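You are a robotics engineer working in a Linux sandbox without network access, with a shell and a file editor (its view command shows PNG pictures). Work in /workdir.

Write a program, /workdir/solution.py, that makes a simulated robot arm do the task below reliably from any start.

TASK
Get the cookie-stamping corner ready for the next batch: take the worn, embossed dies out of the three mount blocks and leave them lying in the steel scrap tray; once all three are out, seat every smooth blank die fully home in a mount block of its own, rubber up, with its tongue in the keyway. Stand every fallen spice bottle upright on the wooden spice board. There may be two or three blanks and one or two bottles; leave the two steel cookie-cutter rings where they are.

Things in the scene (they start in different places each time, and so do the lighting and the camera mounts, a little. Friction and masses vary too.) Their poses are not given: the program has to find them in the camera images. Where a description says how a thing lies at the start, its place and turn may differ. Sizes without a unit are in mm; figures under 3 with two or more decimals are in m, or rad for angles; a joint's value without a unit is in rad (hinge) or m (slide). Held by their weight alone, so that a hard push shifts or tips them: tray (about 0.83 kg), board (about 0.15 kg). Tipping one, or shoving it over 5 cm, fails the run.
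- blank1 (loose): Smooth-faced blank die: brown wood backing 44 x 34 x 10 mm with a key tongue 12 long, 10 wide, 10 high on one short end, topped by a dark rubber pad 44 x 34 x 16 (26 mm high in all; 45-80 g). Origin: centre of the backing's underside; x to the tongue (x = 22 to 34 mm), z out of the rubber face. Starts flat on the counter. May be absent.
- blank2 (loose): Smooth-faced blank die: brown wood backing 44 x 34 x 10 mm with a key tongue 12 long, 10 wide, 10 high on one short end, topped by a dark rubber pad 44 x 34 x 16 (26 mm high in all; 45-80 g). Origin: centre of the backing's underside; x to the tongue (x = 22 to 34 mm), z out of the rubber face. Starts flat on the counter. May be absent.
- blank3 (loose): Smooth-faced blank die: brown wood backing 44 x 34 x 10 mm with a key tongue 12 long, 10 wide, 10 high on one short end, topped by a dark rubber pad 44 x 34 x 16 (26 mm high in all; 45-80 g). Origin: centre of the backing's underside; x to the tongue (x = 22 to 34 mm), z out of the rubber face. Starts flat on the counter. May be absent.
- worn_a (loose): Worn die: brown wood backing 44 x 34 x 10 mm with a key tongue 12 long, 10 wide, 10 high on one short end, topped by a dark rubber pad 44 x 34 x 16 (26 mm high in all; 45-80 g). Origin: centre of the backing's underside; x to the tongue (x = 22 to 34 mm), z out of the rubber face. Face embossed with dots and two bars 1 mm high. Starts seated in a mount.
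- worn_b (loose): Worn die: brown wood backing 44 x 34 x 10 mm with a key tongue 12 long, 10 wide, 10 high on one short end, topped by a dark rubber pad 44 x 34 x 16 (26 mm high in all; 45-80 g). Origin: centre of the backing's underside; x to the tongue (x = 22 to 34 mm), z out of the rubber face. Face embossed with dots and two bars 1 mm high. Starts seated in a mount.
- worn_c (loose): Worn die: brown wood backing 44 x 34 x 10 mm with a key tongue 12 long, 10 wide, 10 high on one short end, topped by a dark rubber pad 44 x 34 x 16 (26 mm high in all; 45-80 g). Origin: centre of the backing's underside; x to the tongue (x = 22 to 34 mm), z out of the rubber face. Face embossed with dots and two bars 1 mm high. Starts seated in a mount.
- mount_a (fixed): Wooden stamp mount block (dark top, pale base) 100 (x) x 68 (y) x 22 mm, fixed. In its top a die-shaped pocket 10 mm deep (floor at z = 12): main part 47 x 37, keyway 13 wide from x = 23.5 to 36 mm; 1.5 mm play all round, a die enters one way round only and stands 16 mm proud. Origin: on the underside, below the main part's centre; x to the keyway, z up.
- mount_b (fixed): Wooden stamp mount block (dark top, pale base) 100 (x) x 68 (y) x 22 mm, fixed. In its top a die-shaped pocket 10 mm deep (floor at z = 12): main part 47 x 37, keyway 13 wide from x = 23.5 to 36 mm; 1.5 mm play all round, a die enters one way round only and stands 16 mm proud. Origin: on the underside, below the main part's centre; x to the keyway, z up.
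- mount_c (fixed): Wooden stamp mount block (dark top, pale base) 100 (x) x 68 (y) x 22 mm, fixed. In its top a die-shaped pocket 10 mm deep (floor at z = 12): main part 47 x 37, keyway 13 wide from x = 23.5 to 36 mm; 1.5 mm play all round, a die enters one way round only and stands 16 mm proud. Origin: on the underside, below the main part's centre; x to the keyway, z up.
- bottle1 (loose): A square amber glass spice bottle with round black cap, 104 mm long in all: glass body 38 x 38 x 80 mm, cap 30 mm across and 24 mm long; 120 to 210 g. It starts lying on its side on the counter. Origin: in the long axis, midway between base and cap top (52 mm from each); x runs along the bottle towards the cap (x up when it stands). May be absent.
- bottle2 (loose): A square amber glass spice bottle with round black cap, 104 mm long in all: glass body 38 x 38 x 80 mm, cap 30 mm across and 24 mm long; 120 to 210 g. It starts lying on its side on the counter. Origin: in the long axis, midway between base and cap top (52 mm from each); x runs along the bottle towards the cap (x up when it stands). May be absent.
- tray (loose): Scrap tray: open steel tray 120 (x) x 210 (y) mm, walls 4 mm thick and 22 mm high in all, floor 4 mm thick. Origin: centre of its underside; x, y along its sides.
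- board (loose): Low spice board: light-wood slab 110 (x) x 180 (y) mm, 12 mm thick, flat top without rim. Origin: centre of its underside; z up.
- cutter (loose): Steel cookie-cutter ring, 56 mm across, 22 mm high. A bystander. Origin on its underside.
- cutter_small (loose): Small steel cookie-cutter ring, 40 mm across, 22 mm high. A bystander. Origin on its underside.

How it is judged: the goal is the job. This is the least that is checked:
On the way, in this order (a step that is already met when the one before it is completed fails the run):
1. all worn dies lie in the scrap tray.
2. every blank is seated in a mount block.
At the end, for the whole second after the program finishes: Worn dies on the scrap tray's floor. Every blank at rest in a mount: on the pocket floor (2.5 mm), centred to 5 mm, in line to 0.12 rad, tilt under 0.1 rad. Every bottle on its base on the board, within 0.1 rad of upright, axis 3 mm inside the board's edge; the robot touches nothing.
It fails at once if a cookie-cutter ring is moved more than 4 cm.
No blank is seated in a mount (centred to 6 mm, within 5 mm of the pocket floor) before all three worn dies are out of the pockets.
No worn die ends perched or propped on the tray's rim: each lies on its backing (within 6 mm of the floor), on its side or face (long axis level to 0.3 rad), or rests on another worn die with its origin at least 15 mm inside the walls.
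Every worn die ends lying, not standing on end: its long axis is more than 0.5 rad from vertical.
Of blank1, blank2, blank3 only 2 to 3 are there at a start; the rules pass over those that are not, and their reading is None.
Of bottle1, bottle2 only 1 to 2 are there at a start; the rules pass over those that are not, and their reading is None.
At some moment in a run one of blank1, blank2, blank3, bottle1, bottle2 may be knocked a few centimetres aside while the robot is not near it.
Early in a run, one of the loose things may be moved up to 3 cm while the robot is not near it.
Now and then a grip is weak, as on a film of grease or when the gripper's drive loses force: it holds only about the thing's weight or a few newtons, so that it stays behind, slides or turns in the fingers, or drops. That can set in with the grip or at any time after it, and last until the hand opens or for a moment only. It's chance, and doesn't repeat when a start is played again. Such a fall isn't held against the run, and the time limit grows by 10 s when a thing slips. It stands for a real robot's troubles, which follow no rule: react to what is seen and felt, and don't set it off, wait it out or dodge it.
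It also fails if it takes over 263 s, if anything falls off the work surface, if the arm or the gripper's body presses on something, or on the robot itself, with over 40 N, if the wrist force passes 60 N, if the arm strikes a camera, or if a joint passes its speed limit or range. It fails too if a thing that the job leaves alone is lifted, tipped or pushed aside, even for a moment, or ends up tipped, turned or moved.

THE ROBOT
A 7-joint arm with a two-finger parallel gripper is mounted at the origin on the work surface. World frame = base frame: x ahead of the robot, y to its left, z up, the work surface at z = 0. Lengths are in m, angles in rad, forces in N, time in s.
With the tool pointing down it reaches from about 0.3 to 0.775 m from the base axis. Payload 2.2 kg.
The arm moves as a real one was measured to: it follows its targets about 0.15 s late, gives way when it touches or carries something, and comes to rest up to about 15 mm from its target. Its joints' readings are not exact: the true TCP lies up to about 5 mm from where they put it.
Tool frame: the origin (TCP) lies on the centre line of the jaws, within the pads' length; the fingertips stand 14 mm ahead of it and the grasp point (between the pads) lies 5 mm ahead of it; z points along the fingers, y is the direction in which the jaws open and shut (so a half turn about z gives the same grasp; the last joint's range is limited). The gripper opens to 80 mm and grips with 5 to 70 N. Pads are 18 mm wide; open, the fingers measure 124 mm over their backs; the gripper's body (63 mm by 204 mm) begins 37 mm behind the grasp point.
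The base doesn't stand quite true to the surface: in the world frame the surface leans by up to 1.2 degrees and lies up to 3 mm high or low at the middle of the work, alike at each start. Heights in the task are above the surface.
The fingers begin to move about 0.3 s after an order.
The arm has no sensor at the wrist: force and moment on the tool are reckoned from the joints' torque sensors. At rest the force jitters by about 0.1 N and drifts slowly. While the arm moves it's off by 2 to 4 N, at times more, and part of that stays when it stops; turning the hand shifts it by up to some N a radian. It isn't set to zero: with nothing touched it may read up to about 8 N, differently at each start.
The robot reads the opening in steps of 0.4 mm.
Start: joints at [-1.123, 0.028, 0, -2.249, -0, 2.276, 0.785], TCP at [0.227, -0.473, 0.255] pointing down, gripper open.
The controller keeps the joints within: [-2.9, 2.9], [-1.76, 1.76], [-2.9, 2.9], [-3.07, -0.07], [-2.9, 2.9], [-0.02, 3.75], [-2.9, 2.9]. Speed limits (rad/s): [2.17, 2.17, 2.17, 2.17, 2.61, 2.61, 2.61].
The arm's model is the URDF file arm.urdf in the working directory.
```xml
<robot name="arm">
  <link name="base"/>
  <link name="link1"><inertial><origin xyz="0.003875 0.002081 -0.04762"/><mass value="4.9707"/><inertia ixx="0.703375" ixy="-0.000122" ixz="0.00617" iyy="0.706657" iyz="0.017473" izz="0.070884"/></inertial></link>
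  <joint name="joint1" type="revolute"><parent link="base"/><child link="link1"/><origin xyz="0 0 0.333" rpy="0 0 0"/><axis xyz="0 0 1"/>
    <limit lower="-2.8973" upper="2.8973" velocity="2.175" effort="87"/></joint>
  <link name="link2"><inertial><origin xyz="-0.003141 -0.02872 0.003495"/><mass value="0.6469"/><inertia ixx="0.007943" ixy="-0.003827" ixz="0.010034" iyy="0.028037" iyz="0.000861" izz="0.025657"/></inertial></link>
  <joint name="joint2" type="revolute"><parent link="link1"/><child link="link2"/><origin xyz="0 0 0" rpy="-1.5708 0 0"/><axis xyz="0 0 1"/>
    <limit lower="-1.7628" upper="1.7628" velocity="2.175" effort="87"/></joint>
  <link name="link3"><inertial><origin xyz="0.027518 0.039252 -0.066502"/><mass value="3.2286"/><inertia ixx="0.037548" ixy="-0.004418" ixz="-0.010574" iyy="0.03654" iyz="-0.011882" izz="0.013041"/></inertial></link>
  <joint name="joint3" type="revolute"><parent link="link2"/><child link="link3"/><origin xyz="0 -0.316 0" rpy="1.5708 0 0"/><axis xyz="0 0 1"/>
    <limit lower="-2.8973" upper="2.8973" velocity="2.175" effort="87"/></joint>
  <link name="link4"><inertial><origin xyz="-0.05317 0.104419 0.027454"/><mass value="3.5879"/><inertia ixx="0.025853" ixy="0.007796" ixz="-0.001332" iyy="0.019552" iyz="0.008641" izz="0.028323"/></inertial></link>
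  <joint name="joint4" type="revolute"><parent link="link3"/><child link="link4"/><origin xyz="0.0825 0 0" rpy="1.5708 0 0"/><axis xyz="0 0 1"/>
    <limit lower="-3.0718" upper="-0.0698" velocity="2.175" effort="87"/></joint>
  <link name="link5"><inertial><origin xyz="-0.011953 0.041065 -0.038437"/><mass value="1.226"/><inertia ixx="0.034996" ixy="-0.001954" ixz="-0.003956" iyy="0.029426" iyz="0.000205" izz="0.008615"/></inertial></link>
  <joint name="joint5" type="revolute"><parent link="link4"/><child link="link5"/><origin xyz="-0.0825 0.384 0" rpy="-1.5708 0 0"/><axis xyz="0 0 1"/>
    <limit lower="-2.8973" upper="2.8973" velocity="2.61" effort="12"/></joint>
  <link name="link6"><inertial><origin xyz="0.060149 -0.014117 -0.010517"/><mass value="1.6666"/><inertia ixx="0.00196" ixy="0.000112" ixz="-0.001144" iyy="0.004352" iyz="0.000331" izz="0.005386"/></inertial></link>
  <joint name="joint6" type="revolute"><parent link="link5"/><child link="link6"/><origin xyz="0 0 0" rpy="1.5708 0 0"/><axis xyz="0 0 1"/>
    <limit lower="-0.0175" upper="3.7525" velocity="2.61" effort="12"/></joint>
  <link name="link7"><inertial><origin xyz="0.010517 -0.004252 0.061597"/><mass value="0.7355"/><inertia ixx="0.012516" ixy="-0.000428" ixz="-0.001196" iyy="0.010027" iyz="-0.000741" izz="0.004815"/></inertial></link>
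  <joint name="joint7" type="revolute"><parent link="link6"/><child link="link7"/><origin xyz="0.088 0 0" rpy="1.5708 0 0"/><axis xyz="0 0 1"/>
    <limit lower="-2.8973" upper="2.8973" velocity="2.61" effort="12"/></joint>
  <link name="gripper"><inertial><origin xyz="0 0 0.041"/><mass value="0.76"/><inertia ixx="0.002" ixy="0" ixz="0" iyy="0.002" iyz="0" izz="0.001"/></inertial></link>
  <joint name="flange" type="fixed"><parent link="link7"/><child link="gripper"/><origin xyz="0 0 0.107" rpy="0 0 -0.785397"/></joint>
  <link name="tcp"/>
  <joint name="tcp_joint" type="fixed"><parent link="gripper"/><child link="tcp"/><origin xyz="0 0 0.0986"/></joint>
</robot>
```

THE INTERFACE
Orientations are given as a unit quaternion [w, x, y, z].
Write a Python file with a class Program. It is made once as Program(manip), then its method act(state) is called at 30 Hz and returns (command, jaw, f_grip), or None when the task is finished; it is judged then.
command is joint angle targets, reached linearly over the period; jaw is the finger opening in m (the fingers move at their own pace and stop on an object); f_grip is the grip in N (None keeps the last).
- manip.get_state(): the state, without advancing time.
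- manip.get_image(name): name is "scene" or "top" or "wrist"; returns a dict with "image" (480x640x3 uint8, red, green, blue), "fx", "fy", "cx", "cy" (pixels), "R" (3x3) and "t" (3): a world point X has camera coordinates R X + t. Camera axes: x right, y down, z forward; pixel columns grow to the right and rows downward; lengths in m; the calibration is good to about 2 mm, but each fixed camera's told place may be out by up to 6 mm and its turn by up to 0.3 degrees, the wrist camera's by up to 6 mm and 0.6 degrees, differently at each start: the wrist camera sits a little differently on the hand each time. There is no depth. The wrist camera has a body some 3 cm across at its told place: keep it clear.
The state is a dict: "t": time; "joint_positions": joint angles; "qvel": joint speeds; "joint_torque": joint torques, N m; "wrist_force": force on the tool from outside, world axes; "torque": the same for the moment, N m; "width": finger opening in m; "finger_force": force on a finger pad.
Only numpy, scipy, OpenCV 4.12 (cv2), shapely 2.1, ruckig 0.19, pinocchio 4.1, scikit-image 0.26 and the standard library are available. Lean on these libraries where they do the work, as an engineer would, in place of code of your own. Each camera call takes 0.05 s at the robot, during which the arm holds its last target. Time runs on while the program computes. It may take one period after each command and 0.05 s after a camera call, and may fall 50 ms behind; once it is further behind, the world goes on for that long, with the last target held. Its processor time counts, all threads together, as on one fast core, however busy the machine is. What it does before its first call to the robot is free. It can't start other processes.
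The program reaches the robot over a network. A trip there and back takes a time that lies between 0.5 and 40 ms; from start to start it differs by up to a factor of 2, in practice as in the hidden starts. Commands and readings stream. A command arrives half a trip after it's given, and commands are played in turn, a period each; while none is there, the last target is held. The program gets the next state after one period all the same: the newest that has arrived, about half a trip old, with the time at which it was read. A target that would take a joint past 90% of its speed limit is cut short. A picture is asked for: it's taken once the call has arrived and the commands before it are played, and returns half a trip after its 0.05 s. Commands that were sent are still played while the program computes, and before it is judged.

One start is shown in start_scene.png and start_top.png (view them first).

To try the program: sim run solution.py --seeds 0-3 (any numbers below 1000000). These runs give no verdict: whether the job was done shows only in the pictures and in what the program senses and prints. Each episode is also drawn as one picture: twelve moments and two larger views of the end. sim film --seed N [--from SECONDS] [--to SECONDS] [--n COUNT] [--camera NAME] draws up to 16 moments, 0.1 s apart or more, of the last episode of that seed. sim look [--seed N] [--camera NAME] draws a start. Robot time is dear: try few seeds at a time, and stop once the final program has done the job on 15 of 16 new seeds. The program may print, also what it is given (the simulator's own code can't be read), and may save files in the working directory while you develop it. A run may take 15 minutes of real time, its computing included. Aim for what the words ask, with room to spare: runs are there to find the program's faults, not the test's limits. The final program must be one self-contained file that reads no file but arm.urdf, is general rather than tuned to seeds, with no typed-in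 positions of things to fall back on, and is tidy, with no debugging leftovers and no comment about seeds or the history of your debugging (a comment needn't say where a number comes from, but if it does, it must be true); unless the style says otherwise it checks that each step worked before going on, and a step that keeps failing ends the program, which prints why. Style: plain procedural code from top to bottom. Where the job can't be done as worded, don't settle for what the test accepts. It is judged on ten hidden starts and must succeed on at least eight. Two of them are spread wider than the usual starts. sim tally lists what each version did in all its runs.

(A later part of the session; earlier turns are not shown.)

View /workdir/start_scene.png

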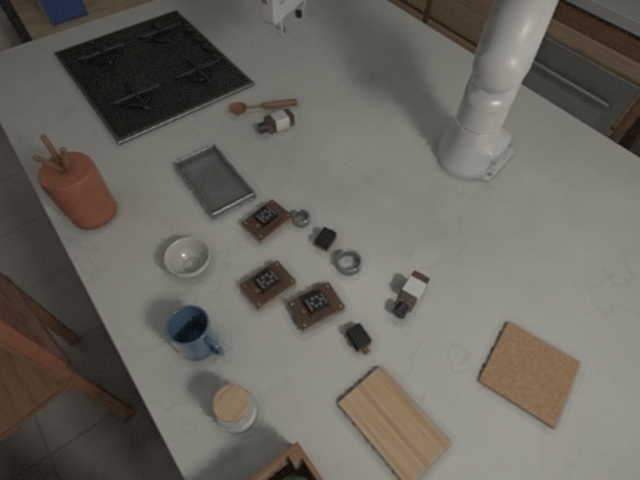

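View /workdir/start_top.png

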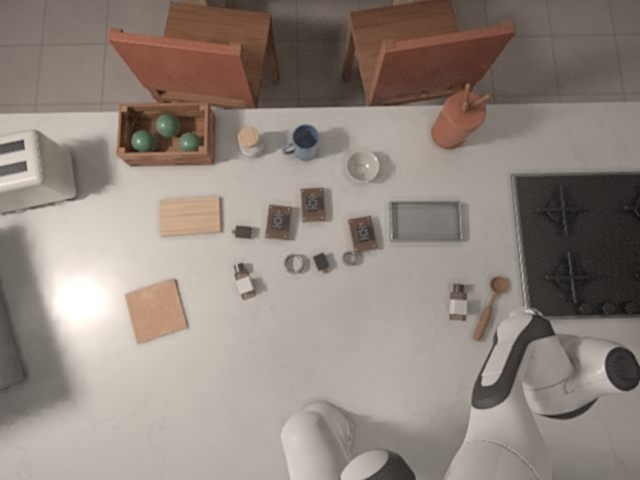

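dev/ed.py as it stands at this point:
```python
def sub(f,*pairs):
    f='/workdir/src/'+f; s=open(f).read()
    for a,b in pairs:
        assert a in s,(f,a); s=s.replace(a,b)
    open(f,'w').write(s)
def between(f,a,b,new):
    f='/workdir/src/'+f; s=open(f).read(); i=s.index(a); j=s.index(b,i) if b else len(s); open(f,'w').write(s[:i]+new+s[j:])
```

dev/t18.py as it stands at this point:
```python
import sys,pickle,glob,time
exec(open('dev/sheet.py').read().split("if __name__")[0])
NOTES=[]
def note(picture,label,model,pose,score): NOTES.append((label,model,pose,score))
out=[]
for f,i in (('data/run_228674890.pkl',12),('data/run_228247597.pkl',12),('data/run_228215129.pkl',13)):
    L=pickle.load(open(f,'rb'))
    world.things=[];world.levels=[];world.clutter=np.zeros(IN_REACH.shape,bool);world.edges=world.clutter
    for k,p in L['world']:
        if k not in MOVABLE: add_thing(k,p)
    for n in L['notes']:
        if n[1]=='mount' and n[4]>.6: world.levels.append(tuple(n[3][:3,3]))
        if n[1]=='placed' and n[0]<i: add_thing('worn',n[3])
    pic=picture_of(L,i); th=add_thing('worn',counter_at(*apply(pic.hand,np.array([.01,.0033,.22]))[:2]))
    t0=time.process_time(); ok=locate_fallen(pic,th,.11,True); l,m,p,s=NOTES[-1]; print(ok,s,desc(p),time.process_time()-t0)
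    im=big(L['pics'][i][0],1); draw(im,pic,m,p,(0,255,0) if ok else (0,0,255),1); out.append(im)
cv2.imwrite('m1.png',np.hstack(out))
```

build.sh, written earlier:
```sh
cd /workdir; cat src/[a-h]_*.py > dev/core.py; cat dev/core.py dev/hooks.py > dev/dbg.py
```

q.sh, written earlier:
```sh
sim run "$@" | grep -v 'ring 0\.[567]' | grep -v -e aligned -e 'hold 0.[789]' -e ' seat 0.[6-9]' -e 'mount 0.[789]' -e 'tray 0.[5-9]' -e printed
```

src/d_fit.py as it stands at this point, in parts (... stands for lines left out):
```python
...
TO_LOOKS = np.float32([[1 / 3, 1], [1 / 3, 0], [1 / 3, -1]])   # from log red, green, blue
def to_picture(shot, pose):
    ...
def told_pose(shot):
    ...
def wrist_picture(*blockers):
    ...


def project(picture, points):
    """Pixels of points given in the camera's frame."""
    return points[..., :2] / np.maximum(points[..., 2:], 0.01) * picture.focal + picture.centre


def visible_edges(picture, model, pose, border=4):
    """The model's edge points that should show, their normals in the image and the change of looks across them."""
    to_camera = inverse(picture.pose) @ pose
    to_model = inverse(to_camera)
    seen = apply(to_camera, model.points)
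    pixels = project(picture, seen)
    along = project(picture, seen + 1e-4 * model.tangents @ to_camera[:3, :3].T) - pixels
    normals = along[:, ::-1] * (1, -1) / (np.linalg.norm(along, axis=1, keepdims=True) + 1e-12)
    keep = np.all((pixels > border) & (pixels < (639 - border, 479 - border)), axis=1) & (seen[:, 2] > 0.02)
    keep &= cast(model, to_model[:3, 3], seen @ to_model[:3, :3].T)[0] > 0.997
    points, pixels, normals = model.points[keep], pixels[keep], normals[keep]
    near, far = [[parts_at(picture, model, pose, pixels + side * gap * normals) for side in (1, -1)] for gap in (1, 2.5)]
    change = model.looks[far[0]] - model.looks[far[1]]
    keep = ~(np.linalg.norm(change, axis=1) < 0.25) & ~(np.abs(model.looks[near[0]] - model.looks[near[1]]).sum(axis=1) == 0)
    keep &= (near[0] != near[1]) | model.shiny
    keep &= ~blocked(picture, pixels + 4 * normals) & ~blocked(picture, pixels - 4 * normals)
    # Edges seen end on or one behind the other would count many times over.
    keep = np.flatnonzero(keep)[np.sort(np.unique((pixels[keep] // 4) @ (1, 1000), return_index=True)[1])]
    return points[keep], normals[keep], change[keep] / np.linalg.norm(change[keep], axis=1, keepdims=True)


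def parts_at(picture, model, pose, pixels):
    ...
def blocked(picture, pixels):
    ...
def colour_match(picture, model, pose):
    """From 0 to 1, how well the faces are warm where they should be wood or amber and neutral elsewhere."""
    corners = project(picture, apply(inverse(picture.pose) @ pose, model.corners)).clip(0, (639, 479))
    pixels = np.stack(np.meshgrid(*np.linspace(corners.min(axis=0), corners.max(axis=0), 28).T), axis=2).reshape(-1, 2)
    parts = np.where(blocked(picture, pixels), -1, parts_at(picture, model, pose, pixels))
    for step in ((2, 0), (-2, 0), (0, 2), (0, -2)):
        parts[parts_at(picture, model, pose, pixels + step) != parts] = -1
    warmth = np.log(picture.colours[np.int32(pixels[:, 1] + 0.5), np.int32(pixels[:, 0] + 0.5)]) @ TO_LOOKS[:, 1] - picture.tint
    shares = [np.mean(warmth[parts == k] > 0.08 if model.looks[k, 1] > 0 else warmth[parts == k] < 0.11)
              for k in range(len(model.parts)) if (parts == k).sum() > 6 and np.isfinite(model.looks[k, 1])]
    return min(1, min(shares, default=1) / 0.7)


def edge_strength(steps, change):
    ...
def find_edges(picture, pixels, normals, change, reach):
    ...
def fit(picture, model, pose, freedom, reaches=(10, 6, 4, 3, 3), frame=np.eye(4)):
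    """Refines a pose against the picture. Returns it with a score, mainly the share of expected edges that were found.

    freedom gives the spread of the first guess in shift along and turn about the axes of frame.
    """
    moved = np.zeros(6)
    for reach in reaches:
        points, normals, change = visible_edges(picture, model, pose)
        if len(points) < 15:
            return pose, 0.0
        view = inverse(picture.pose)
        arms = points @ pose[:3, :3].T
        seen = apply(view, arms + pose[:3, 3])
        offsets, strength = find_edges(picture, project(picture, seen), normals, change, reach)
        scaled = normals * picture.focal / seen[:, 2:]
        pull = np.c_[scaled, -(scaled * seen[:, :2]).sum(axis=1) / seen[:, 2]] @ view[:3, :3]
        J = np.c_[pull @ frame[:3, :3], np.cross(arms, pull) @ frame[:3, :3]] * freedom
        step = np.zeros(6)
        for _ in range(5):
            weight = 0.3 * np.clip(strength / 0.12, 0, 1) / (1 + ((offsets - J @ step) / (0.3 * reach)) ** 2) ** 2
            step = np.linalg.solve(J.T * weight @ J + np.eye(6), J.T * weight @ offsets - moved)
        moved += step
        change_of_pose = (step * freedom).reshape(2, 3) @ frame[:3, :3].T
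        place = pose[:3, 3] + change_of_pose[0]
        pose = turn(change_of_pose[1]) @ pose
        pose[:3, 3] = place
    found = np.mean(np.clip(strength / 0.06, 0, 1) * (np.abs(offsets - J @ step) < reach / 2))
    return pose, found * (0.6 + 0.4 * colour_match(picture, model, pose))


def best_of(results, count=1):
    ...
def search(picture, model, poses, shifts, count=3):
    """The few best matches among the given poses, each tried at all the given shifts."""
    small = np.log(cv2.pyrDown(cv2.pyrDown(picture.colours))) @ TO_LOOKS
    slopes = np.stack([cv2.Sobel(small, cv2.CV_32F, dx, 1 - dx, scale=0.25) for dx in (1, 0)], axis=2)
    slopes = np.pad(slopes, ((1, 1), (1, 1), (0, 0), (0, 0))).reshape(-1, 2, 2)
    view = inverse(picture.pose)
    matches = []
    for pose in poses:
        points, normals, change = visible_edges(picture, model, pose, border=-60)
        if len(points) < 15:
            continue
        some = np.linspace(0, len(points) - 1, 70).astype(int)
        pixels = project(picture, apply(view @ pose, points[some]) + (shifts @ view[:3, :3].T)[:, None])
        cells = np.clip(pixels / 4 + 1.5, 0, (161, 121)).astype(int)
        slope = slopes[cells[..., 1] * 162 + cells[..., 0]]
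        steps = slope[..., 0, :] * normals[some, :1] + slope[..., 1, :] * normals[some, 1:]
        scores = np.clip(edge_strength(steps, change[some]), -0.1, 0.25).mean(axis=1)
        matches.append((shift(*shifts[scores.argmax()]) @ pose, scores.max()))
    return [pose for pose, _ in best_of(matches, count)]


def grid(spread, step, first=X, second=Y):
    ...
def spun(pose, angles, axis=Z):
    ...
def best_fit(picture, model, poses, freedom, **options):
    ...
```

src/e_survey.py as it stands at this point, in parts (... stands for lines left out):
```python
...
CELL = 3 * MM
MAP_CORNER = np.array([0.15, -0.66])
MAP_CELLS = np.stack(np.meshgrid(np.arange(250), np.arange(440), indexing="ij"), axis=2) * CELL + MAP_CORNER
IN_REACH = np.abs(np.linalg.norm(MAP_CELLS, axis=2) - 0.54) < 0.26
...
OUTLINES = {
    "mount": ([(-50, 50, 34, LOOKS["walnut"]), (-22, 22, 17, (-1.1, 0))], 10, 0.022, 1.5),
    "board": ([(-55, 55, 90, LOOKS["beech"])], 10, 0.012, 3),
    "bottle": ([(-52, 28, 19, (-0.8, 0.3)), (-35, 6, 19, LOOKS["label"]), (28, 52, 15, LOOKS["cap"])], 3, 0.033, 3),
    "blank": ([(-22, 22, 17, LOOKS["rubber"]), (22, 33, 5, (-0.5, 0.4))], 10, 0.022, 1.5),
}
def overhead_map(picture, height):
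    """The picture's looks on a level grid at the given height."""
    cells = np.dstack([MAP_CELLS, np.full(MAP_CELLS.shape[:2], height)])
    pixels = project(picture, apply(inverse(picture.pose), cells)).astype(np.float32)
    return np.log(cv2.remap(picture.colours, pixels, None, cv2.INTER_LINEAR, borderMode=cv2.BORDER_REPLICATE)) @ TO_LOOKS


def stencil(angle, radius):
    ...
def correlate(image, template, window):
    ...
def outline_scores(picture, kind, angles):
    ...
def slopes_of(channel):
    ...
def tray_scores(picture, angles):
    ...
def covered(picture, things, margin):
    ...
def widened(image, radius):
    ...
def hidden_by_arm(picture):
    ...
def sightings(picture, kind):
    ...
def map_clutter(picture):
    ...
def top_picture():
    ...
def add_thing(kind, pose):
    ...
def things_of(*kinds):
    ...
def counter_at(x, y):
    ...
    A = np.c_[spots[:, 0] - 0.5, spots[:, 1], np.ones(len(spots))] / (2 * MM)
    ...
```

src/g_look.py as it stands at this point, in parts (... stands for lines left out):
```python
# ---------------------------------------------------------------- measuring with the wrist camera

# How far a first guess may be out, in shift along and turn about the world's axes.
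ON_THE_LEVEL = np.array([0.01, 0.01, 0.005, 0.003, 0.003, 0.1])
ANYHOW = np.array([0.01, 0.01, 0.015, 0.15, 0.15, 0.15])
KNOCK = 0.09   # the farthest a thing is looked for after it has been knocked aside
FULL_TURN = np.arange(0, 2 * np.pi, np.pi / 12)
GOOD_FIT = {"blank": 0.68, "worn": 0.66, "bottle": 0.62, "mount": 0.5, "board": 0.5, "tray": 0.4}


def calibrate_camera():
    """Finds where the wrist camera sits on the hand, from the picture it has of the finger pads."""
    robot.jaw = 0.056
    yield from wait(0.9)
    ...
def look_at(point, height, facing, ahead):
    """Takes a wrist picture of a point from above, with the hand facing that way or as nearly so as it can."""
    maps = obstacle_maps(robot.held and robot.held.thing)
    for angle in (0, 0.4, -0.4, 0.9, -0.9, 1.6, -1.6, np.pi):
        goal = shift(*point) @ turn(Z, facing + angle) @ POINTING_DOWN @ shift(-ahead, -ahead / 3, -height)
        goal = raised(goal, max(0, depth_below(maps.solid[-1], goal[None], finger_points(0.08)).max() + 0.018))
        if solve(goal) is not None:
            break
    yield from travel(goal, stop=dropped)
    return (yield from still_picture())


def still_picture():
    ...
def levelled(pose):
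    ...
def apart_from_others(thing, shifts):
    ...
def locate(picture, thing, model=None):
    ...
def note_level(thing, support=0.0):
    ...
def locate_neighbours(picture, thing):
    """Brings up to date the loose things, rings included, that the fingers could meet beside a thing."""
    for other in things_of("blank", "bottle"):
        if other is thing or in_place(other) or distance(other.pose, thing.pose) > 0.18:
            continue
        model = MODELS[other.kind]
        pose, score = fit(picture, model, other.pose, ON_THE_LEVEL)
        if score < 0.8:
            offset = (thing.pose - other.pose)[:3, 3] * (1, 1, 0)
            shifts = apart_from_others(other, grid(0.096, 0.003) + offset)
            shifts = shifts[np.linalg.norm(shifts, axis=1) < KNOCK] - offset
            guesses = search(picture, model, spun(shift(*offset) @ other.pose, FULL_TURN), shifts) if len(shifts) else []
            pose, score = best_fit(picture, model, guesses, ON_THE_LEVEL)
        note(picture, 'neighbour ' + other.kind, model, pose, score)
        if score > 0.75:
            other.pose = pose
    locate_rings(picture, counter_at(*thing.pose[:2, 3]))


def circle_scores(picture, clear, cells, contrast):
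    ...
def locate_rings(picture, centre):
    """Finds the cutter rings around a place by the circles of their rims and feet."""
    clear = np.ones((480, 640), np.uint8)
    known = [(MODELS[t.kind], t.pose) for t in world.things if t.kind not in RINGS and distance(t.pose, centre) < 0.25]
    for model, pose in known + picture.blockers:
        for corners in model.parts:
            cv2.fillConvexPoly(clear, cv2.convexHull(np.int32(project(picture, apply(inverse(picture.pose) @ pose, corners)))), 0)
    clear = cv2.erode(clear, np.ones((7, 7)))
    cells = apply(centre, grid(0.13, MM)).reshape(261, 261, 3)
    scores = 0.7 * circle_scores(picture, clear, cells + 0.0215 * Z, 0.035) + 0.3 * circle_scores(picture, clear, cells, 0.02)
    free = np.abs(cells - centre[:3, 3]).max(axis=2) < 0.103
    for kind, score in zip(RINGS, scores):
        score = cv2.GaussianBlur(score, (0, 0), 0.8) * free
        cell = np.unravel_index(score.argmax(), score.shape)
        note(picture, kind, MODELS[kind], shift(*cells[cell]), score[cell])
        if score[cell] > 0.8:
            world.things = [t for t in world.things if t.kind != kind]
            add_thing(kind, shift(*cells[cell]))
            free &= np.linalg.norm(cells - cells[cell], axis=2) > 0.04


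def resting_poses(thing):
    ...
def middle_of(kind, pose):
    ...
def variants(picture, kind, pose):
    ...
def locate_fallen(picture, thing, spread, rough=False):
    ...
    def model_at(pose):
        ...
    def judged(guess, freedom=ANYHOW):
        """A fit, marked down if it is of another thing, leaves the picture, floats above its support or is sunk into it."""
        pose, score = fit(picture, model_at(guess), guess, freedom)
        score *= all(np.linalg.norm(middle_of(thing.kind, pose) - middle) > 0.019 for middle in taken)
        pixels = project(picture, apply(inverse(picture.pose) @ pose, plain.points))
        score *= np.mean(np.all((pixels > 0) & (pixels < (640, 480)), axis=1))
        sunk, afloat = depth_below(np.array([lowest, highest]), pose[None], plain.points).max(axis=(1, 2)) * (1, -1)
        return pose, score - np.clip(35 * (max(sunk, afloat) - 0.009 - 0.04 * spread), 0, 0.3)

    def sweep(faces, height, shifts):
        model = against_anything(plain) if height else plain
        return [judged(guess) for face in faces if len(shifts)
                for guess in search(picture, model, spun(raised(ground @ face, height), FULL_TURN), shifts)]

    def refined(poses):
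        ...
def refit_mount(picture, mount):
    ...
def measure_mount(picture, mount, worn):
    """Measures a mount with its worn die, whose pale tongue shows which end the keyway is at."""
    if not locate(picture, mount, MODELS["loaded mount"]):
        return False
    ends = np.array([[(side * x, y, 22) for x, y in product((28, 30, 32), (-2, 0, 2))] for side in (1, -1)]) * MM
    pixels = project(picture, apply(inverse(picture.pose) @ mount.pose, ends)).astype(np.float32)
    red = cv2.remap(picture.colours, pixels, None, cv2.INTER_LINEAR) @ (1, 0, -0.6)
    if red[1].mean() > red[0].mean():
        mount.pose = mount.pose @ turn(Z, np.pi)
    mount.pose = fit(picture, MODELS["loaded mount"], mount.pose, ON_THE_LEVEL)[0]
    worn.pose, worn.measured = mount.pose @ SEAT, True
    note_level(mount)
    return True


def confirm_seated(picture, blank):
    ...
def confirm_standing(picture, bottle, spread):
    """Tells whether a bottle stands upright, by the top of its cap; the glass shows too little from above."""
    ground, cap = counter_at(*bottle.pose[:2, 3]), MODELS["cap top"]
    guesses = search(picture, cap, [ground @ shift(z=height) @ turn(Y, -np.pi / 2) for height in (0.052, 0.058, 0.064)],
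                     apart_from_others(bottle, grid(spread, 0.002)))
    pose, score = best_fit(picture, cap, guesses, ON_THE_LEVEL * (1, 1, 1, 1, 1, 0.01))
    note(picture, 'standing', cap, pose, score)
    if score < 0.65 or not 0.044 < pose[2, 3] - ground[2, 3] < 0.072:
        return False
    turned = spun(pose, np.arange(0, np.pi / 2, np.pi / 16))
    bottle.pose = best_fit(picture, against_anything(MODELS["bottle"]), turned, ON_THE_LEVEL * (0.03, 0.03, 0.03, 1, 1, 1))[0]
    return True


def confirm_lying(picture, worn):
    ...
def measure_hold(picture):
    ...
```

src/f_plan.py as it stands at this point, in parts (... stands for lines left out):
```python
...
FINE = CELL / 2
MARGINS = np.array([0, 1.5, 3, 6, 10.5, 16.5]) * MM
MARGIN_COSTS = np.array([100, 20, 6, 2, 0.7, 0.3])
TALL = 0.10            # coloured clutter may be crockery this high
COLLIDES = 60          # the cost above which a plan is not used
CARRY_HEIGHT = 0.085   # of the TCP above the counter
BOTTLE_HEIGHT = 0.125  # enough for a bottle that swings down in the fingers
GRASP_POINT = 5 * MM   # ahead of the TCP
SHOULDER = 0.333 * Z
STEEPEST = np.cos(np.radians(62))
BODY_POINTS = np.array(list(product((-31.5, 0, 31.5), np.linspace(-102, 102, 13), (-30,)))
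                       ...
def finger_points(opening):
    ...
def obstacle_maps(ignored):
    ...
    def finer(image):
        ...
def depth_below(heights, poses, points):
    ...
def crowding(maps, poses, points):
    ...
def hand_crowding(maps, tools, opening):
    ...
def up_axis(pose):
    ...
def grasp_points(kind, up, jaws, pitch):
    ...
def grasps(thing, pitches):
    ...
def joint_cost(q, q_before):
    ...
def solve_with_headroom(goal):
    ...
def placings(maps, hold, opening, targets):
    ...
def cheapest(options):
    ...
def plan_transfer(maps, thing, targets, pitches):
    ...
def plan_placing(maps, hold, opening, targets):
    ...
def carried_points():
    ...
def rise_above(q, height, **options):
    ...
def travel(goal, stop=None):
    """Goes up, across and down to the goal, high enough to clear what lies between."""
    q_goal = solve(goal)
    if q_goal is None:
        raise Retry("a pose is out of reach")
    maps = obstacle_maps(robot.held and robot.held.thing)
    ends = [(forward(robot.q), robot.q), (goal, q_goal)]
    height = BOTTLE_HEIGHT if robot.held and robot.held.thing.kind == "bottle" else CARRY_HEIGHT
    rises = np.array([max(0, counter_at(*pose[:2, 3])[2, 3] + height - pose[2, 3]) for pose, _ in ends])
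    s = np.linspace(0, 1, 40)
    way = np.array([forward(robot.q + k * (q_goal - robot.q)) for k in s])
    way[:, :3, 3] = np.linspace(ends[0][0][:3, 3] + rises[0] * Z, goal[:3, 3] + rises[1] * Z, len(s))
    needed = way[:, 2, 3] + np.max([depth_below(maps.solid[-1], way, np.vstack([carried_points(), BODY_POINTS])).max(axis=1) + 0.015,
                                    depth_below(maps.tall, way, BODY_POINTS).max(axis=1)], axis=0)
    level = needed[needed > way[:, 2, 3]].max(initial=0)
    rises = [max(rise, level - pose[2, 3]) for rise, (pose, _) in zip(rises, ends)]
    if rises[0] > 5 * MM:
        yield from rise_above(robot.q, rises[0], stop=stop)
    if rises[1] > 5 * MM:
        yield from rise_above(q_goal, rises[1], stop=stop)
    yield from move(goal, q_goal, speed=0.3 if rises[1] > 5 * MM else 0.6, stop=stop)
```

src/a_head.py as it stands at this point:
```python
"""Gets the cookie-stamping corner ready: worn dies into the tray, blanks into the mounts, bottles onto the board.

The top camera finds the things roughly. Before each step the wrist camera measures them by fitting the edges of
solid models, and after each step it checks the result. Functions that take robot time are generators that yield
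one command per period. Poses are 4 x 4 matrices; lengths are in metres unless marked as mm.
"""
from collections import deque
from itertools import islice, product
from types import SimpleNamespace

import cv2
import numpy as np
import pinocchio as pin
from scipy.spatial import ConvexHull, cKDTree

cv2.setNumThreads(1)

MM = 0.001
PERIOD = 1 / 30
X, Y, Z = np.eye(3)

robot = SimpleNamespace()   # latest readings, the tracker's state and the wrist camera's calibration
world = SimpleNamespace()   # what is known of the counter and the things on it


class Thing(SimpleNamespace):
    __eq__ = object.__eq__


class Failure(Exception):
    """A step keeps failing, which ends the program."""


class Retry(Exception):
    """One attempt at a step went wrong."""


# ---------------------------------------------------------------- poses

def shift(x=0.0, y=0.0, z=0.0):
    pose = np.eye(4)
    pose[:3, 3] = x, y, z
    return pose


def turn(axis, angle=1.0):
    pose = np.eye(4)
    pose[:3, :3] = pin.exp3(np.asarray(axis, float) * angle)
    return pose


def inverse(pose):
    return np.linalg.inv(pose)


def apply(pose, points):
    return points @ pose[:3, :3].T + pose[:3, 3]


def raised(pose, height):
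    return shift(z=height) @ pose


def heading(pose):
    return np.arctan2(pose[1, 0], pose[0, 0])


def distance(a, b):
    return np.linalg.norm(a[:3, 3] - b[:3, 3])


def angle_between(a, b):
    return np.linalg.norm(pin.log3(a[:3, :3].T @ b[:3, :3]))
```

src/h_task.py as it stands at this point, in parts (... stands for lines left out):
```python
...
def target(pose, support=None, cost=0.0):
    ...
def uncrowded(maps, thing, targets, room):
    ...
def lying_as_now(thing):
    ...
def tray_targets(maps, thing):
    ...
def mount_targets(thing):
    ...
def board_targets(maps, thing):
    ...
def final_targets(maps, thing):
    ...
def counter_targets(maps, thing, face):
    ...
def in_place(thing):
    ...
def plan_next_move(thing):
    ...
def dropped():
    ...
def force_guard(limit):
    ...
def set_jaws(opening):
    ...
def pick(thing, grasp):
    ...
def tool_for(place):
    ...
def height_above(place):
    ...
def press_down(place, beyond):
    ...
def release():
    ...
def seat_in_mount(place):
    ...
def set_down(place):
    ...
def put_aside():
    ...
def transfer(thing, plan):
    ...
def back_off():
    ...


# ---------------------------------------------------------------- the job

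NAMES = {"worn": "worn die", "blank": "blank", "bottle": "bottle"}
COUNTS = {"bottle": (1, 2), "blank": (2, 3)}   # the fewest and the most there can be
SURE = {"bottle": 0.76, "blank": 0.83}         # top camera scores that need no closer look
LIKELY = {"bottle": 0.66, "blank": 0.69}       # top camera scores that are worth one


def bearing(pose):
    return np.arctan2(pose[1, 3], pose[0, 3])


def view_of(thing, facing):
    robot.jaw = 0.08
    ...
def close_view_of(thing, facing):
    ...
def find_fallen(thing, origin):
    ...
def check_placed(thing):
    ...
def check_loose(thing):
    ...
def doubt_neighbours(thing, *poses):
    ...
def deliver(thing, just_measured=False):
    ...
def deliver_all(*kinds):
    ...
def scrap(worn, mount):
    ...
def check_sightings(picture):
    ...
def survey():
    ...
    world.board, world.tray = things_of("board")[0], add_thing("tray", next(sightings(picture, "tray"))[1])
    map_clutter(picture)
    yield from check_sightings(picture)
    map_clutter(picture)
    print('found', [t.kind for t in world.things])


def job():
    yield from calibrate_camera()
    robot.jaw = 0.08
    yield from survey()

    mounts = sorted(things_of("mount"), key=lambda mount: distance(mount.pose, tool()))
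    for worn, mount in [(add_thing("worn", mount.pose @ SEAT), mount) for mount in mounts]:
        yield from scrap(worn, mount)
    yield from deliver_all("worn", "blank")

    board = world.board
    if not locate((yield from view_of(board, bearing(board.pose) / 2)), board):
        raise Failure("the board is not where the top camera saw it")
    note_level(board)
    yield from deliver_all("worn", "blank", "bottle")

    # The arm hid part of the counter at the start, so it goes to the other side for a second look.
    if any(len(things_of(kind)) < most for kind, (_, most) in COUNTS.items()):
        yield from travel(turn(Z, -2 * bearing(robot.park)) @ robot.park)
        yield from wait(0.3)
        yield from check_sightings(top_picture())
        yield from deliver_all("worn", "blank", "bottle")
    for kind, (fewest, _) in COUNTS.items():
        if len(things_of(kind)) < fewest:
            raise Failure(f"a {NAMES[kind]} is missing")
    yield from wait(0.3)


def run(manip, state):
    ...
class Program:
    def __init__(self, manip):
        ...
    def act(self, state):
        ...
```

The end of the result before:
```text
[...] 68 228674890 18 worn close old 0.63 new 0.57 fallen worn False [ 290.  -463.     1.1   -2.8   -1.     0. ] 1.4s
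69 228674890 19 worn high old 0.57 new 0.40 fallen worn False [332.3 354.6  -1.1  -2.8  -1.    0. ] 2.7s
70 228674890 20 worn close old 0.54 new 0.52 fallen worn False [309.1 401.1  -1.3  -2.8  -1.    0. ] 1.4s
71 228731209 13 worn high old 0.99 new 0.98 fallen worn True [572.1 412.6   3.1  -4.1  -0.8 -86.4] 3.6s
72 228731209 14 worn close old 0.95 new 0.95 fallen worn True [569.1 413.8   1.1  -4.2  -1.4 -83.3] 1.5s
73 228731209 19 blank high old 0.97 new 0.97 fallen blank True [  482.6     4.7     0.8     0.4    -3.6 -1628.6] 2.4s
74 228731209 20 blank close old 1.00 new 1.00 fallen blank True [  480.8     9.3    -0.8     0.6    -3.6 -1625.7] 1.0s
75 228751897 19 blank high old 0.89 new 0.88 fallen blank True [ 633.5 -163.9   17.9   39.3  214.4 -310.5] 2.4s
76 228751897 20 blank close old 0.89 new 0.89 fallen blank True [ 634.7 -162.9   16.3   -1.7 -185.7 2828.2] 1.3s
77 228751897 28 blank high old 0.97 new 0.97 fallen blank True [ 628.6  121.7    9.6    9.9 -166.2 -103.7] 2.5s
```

```bash
cd /workdir; cat > dev/final.py <<'EOF'
import re,glob,ast
src=''.join(open(f).read() for f in sorted(glob.glob('/workdir/src/[a-h]_*.py')))
lines=[l for l in src.split('\n') if not re.match(r"\s*(note\(|print\(')",l)]
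out='\n'.join(lines).rstrip()+'\n'
open('/workdir/solution.py','w').write(out)
tree=ast.parse(out)
names=[n.id for n in ast.walk(tree) if isinstance(n,ast.Name) and isinstance(n.ctx,ast.Load)]
defs=[n.name for n in tree.body if isinstance(n,(ast.FunctionDef,ast.ClassDef))]+[t.id for n in tree.body if isinstance(n,ast.Assign) for t in n.targets if isinstance(t,ast.Name)]+[a.asname or a.name for n in tree.body if isinstance(n,(ast.Import,ast.ImportFrom)) for a in n.names]
print('unused',[d for d in defs if d not in names],'lines',len(lines))
for i,l in enumerate(out.split('\n')):
    if len(l)>125: print(i+1,len(l),l)
EOF
python dev/final.py; grep -n "print(" solution.py; python -m pyflakes solution.py
```

```text
unused ['Program'] lines 1647
408 128     warmth = np.log(picture.colours[np.int32(pixels[:, 1] + 0.5), np.int32(pixels[:, 0] + 0.5)]) @ TO_LOOKS[:, 1] - picture.tint
736 130         return [(height * up + x * X, 38, 0.1 * abs(x + 8) + 0.3 * (height - 4)) for height, x in product((4, 16), (-8, 17, -38))]
817 126     """Moves to a height above where the joints q put the tool, turning the hand outward if the arm can't stretch that far."""
839 133     needed = way[:, 2, 3] + np.max([depth_below(maps.solid[-1], way, np.vstack([carried_points(), BODY_POINTS])).max(axis=1) + 0.015,
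918 129     """Looks for a thing that lies level, first where it was and then further off. Updates its pose and tells if it was found."""
965 136     slopes = slopes_of(np.log(cv2.remap(picture.colours, pixels, None, cv2.INTER_LINEAR, borderMode=cv2.BORDER_REPLICATE)).mean(axis=2))
982 130             cv2.fillConvexPoly(clear, cv2.convexHull(np.int32(project(picture, apply(inverse(picture.pose) @ pose, corners)))), 0)
985 126     scores = 0.7 * circle_scores(picture, clear, cells + 0.0215 * Z, 0.035) + 0.3 * circle_scores(picture, clear, cells, 0.02)
1099 126     around_blank = SimpleNamespace(**{**vars(picture), "blockers": picture.blockers + [(MODELS["blank"], mount.pose @ SEAT)]})
1121 126     bottle.pose = best_fit(picture, against_anything(MODELS["bottle"]), turned, ON_THE_LEVEL * (0.03, 0.03, 0.03, 1, 1, 1))[0]
1139 127     reaches = (14, 8, 5, 5) if held.thing.kind == "bottle" else (10, 6, 4, 3, 3)   # the cap is very close, and not quite round
1145 133         result = best_fit(picture, model, guesses, np.array([0.003, 0.0015, 0.003, 0.002, swing, 0.01]), frame=hand, reaches=reaches)
1218 131     spots = [counter_at(r * np.cos(a), r * np.sin(a)) for r, a in product(np.arange(0.36, 0.57, 0.04), np.arange(-0.8, 0.81, 0.1))]
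1230 139         return np.abs(pose[2, 1:3]).max() > np.cos(0.2) and corners[:, 2].min() < 0.012 and np.all(np.abs(corners[:, :2]) < (0.062, 0.107))
1473 127             spots += [pose for _, pose in islice(sightings(top_picture(), "bottle" if thing.kind == "bottle" else "blank"), 3)]
1416:        print(f"the {NAMES[thing.kind]} doesn't sit well in the hand, putting it aside")
1527:                        print(f"what the top camera took for a {NAMES[thing.kind]} is none")
1542:            print(f"{robot.state['t']:.0f} s: trouble with a {NAMES[thing.kind]}: {trouble}")
1630:        print(f"done after {robot.state['t']:.0f} s")
1632:        print(f"giving up after {robot.state['t']:.0f} s: {reason}")
```

```bash
cd /workdir/dev; export OMP_NUM_THREADS=1; python - <<'EOF'
from ed import *
sub('d_fit.py',
('''    warmth = np.log(picture.colours[np.int32(pixels[:, 1] + 0.5), np.int32(pixels[:, 0] + 0.5)]) @ TO_LOOKS[:, 1] - picture.tint
''','''    columns, rows = np.int32(pixels + 0.5).T
    warmth = np.log(picture.colours[rows, columns]) @ TO_LOOKS[:, 1] - picture.tint
'''),
('''        if len(points) < 15:
            continue
''','''        if len(points) < 15 or not len(shifts):
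            continue
'''),
('''def visible_edges(''','''def pixels_of(picture, pose, points):
    """Pixels of points given in the frame of a pose."""
    return project(picture, apply(inverse(picture.pose) @ pose, points))


def log_colours(picture, points):
    """The logarithm of the picture's colours at a grid of world points."""
    pixels = pixels_of(picture, np.eye(4), points).astype(np.float32)
    return np.log(cv2.remap(picture.colours, pixels, None, cv2.INTER_LINEAR, borderMode=cv2.BORDER_REPLICATE))


def visible_edges('''),
("project(picture, apply(inverse(picture.pose) @ pose, model.corners)).clip","pixels_of(picture, pose, model.corners).clip"))
sub('e_survey.py',
('''    cells = np.dstack([MAP_CELLS, np.full(MAP_CELLS.shape[:2], height)])
    pixels = project(picture, apply(inverse(picture.pose), cells)).astype(np.float32)
    return np.log(cv2.remap(picture.colours, pixels, None, cv2.INTER_LINEAR, borderMode=cv2.BORDER_REPLICATE)) @ TO_LOOKS
''','''    return log_colours(picture, np.dstack([MAP_CELLS, np.full(MAP_CELLS.shape[:2], height)])) @ TO_LOOKS
'''))
sub('f_plan.py',
('''        return [(height * up + x * X, 38, 0.1 * abs(x + 8) + 0.3 * (height - 4)) for height, x in product((4, 16), (-8, 17, -38))]''',
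'''        return [(height * up + x * X, 38, 0.1 * abs(x + 8) + 0.3 * (height - 4))
                for height, x in product((4, 16), (-8, 17, -38))]'''),
('''"""Moves to a height above where the joints q put the tool, turning the hand outward if the arm can't stretch that far."""''',
'''"""Moves to a height above where the joints q put the tool, turning the hand outward if that is out of reach."""'''),
('''    needed = way[:, 2, 3] + np.max([depth_below(maps.solid[-1], way, np.vstack([carried_points(), BODY_POINTS])).max(axis=1) + 0.015,
                                    depth_below(maps.tall, way, BODY_POINTS).max(axis=1)], axis=0)
''','''    over_things = depth_below(maps.solid[-1], way, np.vstack([carried_points(), BODY_POINTS])).max(axis=1) + 0.015
    over_crockery = depth_below(maps.tall, way, BODY_POINTS).max(axis=1)
    needed = way[:, 2, 3] + np.maximum(over_things, over_crockery)
'''))
sub('g_look.py',
('''"""Looks for a thing that lies level, first where it was and then further off. Updates its pose and tells if it was found."""''',
'''"""Looks for a level thing, first where it was and then further off. Updates its pose and tells if it was found."""'''),
('''    pixels = project(picture, apply(inverse(picture.pose), cells)).astype(np.float32)
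    slopes = slopes_of(np.log(cv2.remap(picture.colours, pixels, None, cv2.INTER_LINEAR, borderMode=cv2.BORDER_REPLICATE)).mean(axis=2))
    clear = cv2.remap(clear, pixels, None, cv2.INTER_NEAREST) > 0
''','''    slopes = slopes_of(log_colours(picture, cells).mean(axis=2))
    clear = cv2.remap(clear, pixels_of(picture, np.eye(4), cells).astype(np.float32), None, cv2.INTER_NEAREST) > 0
'''),
("np.int32(project(picture, apply(inverse(picture.pose) @ pose, corners)))","np.int32(pixels_of(picture, pose, corners))"),
('''    scores = 0.7 * circle_scores(picture, clear, cells + 0.0215 * Z, 0.035) + 0.3 * circle_scores(picture, clear, cells, 0.02)
''','''    rims, feet = circle_scores(picture, clear, cells + 0.0215 * Z, 0.035), circle_scores(picture, clear, cells, 0.02)
'''),
("zip(RINGS, scores)","zip(RINGS, 0.7 * rims + 0.3 * feet)"),
("project(picture, apply(inverse(picture.pose) @ pose, plain.points))","pixels_of(picture, pose, plain.points)"),
("project(picture, apply(inverse(picture.pose) @ mount.pose, ends))","pixels_of(picture, mount.pose, ends)"),
('''    around_blank = SimpleNamespace(**{**vars(picture), "blockers": picture.blockers + [(MODELS["blank"], mount.pose @ SEAT)]})
''','''    around_blank = copy(picture)
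    around_blank.blockers = picture.blockers + [(MODELS["blank"], mount.pose @ SEAT)]
'''),
('''    turned = spun(pose, np.arange(0, np.pi / 2, np.pi / 16))
    bottle.pose = best_fit(picture, against_anything(MODELS["bottle"]), turned, ON_THE_LEVEL * (0.03, 0.03, 0.03, 1, 1, 1))[0]
''','''    turned, only_turning = spun(pose, np.arange(0, np.pi / 2, np.pi / 16)), ON_THE_LEVEL * (0.03, 0.03, 0.03, 1, 1, 1)
    bottle.pose = best_fit(picture, against_anything(MODELS["bottle"]), turned, only_turning)[0]
'''),
('''else (10, 6, 4, 3, 3)   # the cap is very close, and not quite round''','''else (10, 6, 4, 3, 3)   # the cap is not quite round'''),
('''        result = best_fit(picture, model, guesses, np.array([0.003, 0.0015, 0.003, 0.002, swing, 0.01]), frame=hand, reaches=reaches)
''','''        freedom = np.array([0.003, 0.0015, 0.003, 0.002, swing, 0.01])
        result = best_fit(picture, model, guesses, freedom, frame=hand, reaches=reaches)
'''),
(''', FULL_TURN), shifts) if len(shifts) else []''',''', FULL_TURN), shifts)'''),
('''for face in faces if len(shifts)
''','''for face in faces if len(shifts)
'''),
('"tray": 0.4}','"tray": 0.34}'),
('''        goal = raised(goal, max(0, depth_below(maps.solid[-1], goal[None], finger_points(0.08)).max() + 0.018))
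''','''        goal = raised(goal, max(0, depth_below(maps.solid[-1], goal[None], hand).max() + 0.018))
'''),
('''    maps = obstacle_maps(robot.held and robot.held.thing)
    for angle in (0, 0.4''','''    maps, hand = obstacle_maps(robot.held and robot.held.thing), np.vstack([finger_points(0.08), BODY_POINTS])
    for angle in (0, 0.4'''))
sub('a_head.py',("from itertools","from copy import copy\nfrom itertools"))
sub('h_task.py',
('''    spots = [counter_at(r * np.cos(a), r * np.sin(a)) for r, a in product(np.arange(0.36, 0.57, 0.04), np.arange(-0.8, 0.81, 0.1))]
''','''    spots = [counter_at(r * np.cos(a), r * np.sin(a))
             for r, a in product(np.arange(0.36, 0.57, 0.04), np.arange(-0.8, 0.81, 0.1))]
'''),
('''        return np.abs(pose[2, 1:3]).max() > np.cos(0.2) and corners[:, 2].min() < 0.012 and np.all(np.abs(corners[:, :2]) < (0.062, 0.107))
''','''        lying = np.abs(pose[2, 1:3]).max() > np.cos(0.2)
        return lying and corners[:, 2].min() < 0.012 and np.all(np.abs(corners[:, :2]) < (0.062, 0.107))
'''),
('''            spots += [pose for _, pose in islice(sightings(top_picture(), "bottle" if thing.kind == "bottle" else "blank"), 3)]
''','''            outline = "bottle" if thing.kind == "bottle" else "blank"
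            spots += [pose for _, pose in islice(sightings(top_picture(), outline), 3)]
'''),
('''    # The arm hid part of the counter at the start, so it goes to the other side for a second look.
    if any(len(things_of(kind)) < most for kind, (_, most) in COUNTS.items()):
        yield from travel(turn(Z, -2 * bearing(robot.park)) @ robot.park)
        yield from wait(0.3)
        yield from check_sightings(top_picture())
        yield from deliver_all("worn", "blank", "bottle")
''','''    if robot.state["t"] < LATE:
        yield from look_round()
'''),
('''def job():''','''def look_round():
    """Deals with things that the arm hid at the start, and with any that have been knocked since they were placed."""
    if any(len(things_of(kind)) < most for kind, (_, most) in COUNTS.items()):
        yield from travel(turn(Z, -2 * bearing(robot.park)) @ robot.park)
        yield from wait(0.3)
        yield from check_sightings(top_picture())
    for thing in things_of("blank", "bottle"):
        thing.done = False
    yield from deliver_all("worn", "blank", "bottle")


def job():'''),
('''that are worth one
''','''that are worth one
LATE = 215                                     # s, after which there is no time for a last look round
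'''))
EOF
cd ..; sh dev/build.sh; python dev/final.py; python dev/t18.py; sh dev/q.sh dev/dbg.py --seeds 15,16,17 2>&1 | grep -v -e neighbour -e 'standing 0.[0-4]'
```

```text
unused ['Program'] lines 1672
True 1.0 [  533.   -239.9    29.9  3117.1    44.9 -2626. ] 3.809216136
True 0.9731182795698925 [  493.7  -309.     20.9   553.3  -442.4 -1759.8] 9.405539533999999
True 0.9479768786127167 [ 571.3  393.8    1.   -37.6   -3.5 -181.8] 4.067199234
seed 15: ran (116.31 s, 13.8 s of it while the program computed)
  peaks (forces smoothed over 0.04 s; joint_speed as a share of its limit): {'wrist_N': 6.82, 'joint_speed': 0.69}
        #2 bottle 0.89 [483.6 240.1  14.4]
    found ['mount', 'mount', 'mount', 'board', 'blank', 'blank', 'tray', 'bottle']
    t 9.8 worn cost 1.1 open 0.048 tilt 0 tray
        #4 tray 0.48 [ 517.7 -378.4   -2.2]
    set 2.7 [-3.7 -0.   8.4]
        #6 placed 0.90 [ 504.9 -437.6    3.1]
    t 23.6 worn cost 1.1 open 0.048 tilt 0 tray
        #8 tray 0.48 [ 516.5 -376.8   -1.5]
    set 0.9 [-4.2  0.9  9.2]
        #10 placed 0.93 [ 514.4 -321.9    2.8]
    t 37.6 worn cost 9.5 open 0.058 tilt 0 tray
        #13 hold 0.69 [ -0.1   0.1  -0.4   0.1 -15.9  -3.4]
    set 1.5 [-0.9 -0.6  8.8]
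        #14 placed 0.93 [ 517.7 -378.5    4.3]
        #15 blank 0.95 [ 460.4 -206.4   -2.1]
    t 53.3 blank cost 1.3 open 0.048 tilt 0 mount
    pressed -0.3 [-0.2 -3.1  5.7]
        #17 seated 0.84 [ 645.1 -166.1   10.4]
    rival 0.93
        #18 blank 0.96 [488.7  42.3  -2.3]
        #18 ring 0.99 [402.7  26.3  -2.5]
        #18 small ring 0.97 [525.7 -33.7  -2.5]
    t 69.5 blank cost 0.3 open 0.048 tilt 0 mount
    pressed -0.3 [-0.9 -3.1  1.6]
        #20 seated 1.00 [633.5 121.6   8.3]
    rival 0.67
        #21 board 0.88 [522.1 417.2  -5.9]
        #22 bottle 0.98 [540.1 202.3  15.2]
        #23 bottle 0.88 [540.  200.7  14.6]
    t 89.5 bottle cost 4.8 open 0.052 tilt 30 board
    set 0.5 [-2.5 -5.5  5.7]
        #25 standing 0.94 [526.1 420.6  60.5]
        #27 seated 0.95 [ 642.3 -167.5   10. ]
    rival 0.8
        #28 seated 0.90 [630.6 120.3   8.8]
    rival 0.8
        #29 standing 0.90 [524.1 419.9  60.7]
    done after 115 s
    saved data/run_229282795.pkl cam [-0.002   0.0056  0.0066]
seed 16: ran (140.02 s, 16.71 s of it while the program computed)
  peaks (forces smoothed over 0.04 s; joint_speed as a share of its limit): {'wrist_N': 7.85, 'joint_speed': 0.68}
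    found ['mount', 'mount', 'mount', 'board', 'bottle', 'blank', 'blank', 'blank', 'tray']
    t 7.0 worn cost 1.1 open 0.048 tilt 0 tray
    set -2.3 [3.4 2.  5.5]
        #5 placed 0.92 [483.5 202.5   1.2]
    t 21.4 worn cost 1.4 open 0.048 tilt 1 tray
    set 0.9 [-1.1  3.4  5.6]
        #9 placed 0.93 [495.6 326.5   1.2]
    t 38.7 worn cost 6.1 open 0.048 tilt 1 tray
    set 0.3 [ 4.3 -0.6  9.4]
        #13 placed 0.95 [475.4 265.2   1.4]
        #14 blank 0.31 [4.481e+02 7.380e+01 2.000e-01]
        #15 fallen blank 1.00 [ 4.586e+02  8.990e+01 -3.000e-01]
        #15 ring 0.91 [527.8  79.4  -1.6]
        #15 small ring 0.98 [494.8  -8.6  -1.2]
        #16 fallen blank 1.00 [457.9  94.7  -1.5]
    t 59.3 blank cost 3.5 open 0.041 tilt 0 mount
    pressed 2.1 [3.1 0.7 8.4]
    nudged 2.2
        #18 seated 0.95 [594.  -53.2  11.7]
    rival 0.85
        #19 placed 0.95 [483.7 202.3   1.4]
        #20 blank 0.99 [ 436.4 -227.7    1.6]
    t 77.6 blank cost 0.5 open 0.048 tilt 0 mount
    pressed -0.1 [-1.9  2.7  5. ]
        #22 seated 0.82 [651.1  62.   11.1]
    rival 0.89
        #23 blank 1.00 [ 466.  -103.1   -0.5]
    t 95.8 blank cost 0.3 open 0.048 tilt 0 mount
    pressed 0.4 [5.1 2.  7.2]
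        #25 seated 0.72 [ 637.1 -174.9   12.7]
    rival 0.74
        #26 board 0.86 [ 560.1 -346.3    1. ]
        #27 bottle 0.86 [335.4 316.   16.6]
    t 111.9 bottle cost 7.6 open 0.052 tilt 30 board
    set 0.5 [4.1 4.2 9.9]
        #29 standing 0.81 [ 562.  -350.7   66.5]
        #31 seated 0.78 [594.4 -53.6  11.9]
    rival 0.77
        #32 seated 0.88 [650.1  61.6  10.8]
    rival 0.78
        #33 seated 0.94 [ 637.6 -174.6   12.9]
    rival 0.81
        #34 standing 0.88 [ 561.4 -351.1   65.1]
    done after 139 s
    saved data/run_229309240.pkl cam [0.0037 0.0012 0.0037]
seed 17: ran (113.77 s, 13.82 s of it while the program computed)
  peaks (forces smoothed over 0.04 s; joint_speed as a share of its limit): {'wrist_N': 6.54, 'joint_speed': 0.67}
        #2 blank 0.29 [507.4 -96.2  -5.4]
    found ['mount', 'mount', 'mount', 'board', 'bottle', 'blank', 'blank', 'tray']
    t 9.3 worn cost 1.1 open 0.048 tilt 0 tray
    set 2.5 [1.3 1.1 5.4]
        #6 placed 0.88 [ 484.3 -464.1    7.2]
    t 23.4 worn cost 1.1 open 0.048 tilt 0 tray
    set -0.2 [ 3.9 -2.4  0.5]
        #10 placed 0.88 [ 492.8 -353.8    6.2]
    t 37.1 worn cost 9.5 open 0.058 tilt 1 tray
    set -0.1 [ 3.5 -1.1  2.8]
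        #14 placed 0.78 [ 493.2 -407.4    5.7]
        #15 blank 1.00 [ 433.  -168.5    1.9]
        #15 small ring 0.97 [505.  -89.5   0.7]
    t 52.4 blank cost 0.3 open 0.048 tilt 0 mount
    pressed -0.2 [ 8.1 -1.2 -1.3]
        #17 seated 1.00 [ 606.1 -157.7   13. ]
    rival 0.95
        #18 blank 0.93 [435.4  98.3  -2.6]
        #19 blank 0.96 [435.6  98.8  -1.4]
        #19 ring 1.00 [ 4.876e+02  2.800e+00 -2.000e-01]
    t 70.4 blank cost 0.3 open 0.048 tilt 0 mount
    pressed -0.8 [ 2.2 -1.5  2. ]
        #21 seated 1.00 [605.4  47.6  10.8]
    rival 0.89
        #22 board 0.88 [532.9 313.1  -0.8]
        #23 bottle 0.95 [ 327.9 -285.2   21.3]
    t 86.1 bottle cost 3.3 open 0.052 tilt 30 board
    set -1.5 [ 5.1 -1.4 -0.9]
        #25 standing 0.82 [533.8 318.5  62.5]
        #27 seated 0.88 [ 607.2 -158.4   12.1]
    rival 0.7
        #28 seated 0.90 [606.   48.3  10.9]
    rival 0.74
        #29 standing 0.91 [534.9 318.8  63.6]
    done after 112 s
    saved data/run_229281690.pkl cam [-0.0023  0.0012  0.004 ]
seed 15 drawn, picture: /workdir/pics/film_27_15.png
seed 16 drawn, picture: /workdir/pics/film_27_16.png
seed 17 drawn, picture: /workdir/pics/film_27_17.png
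3 run
```

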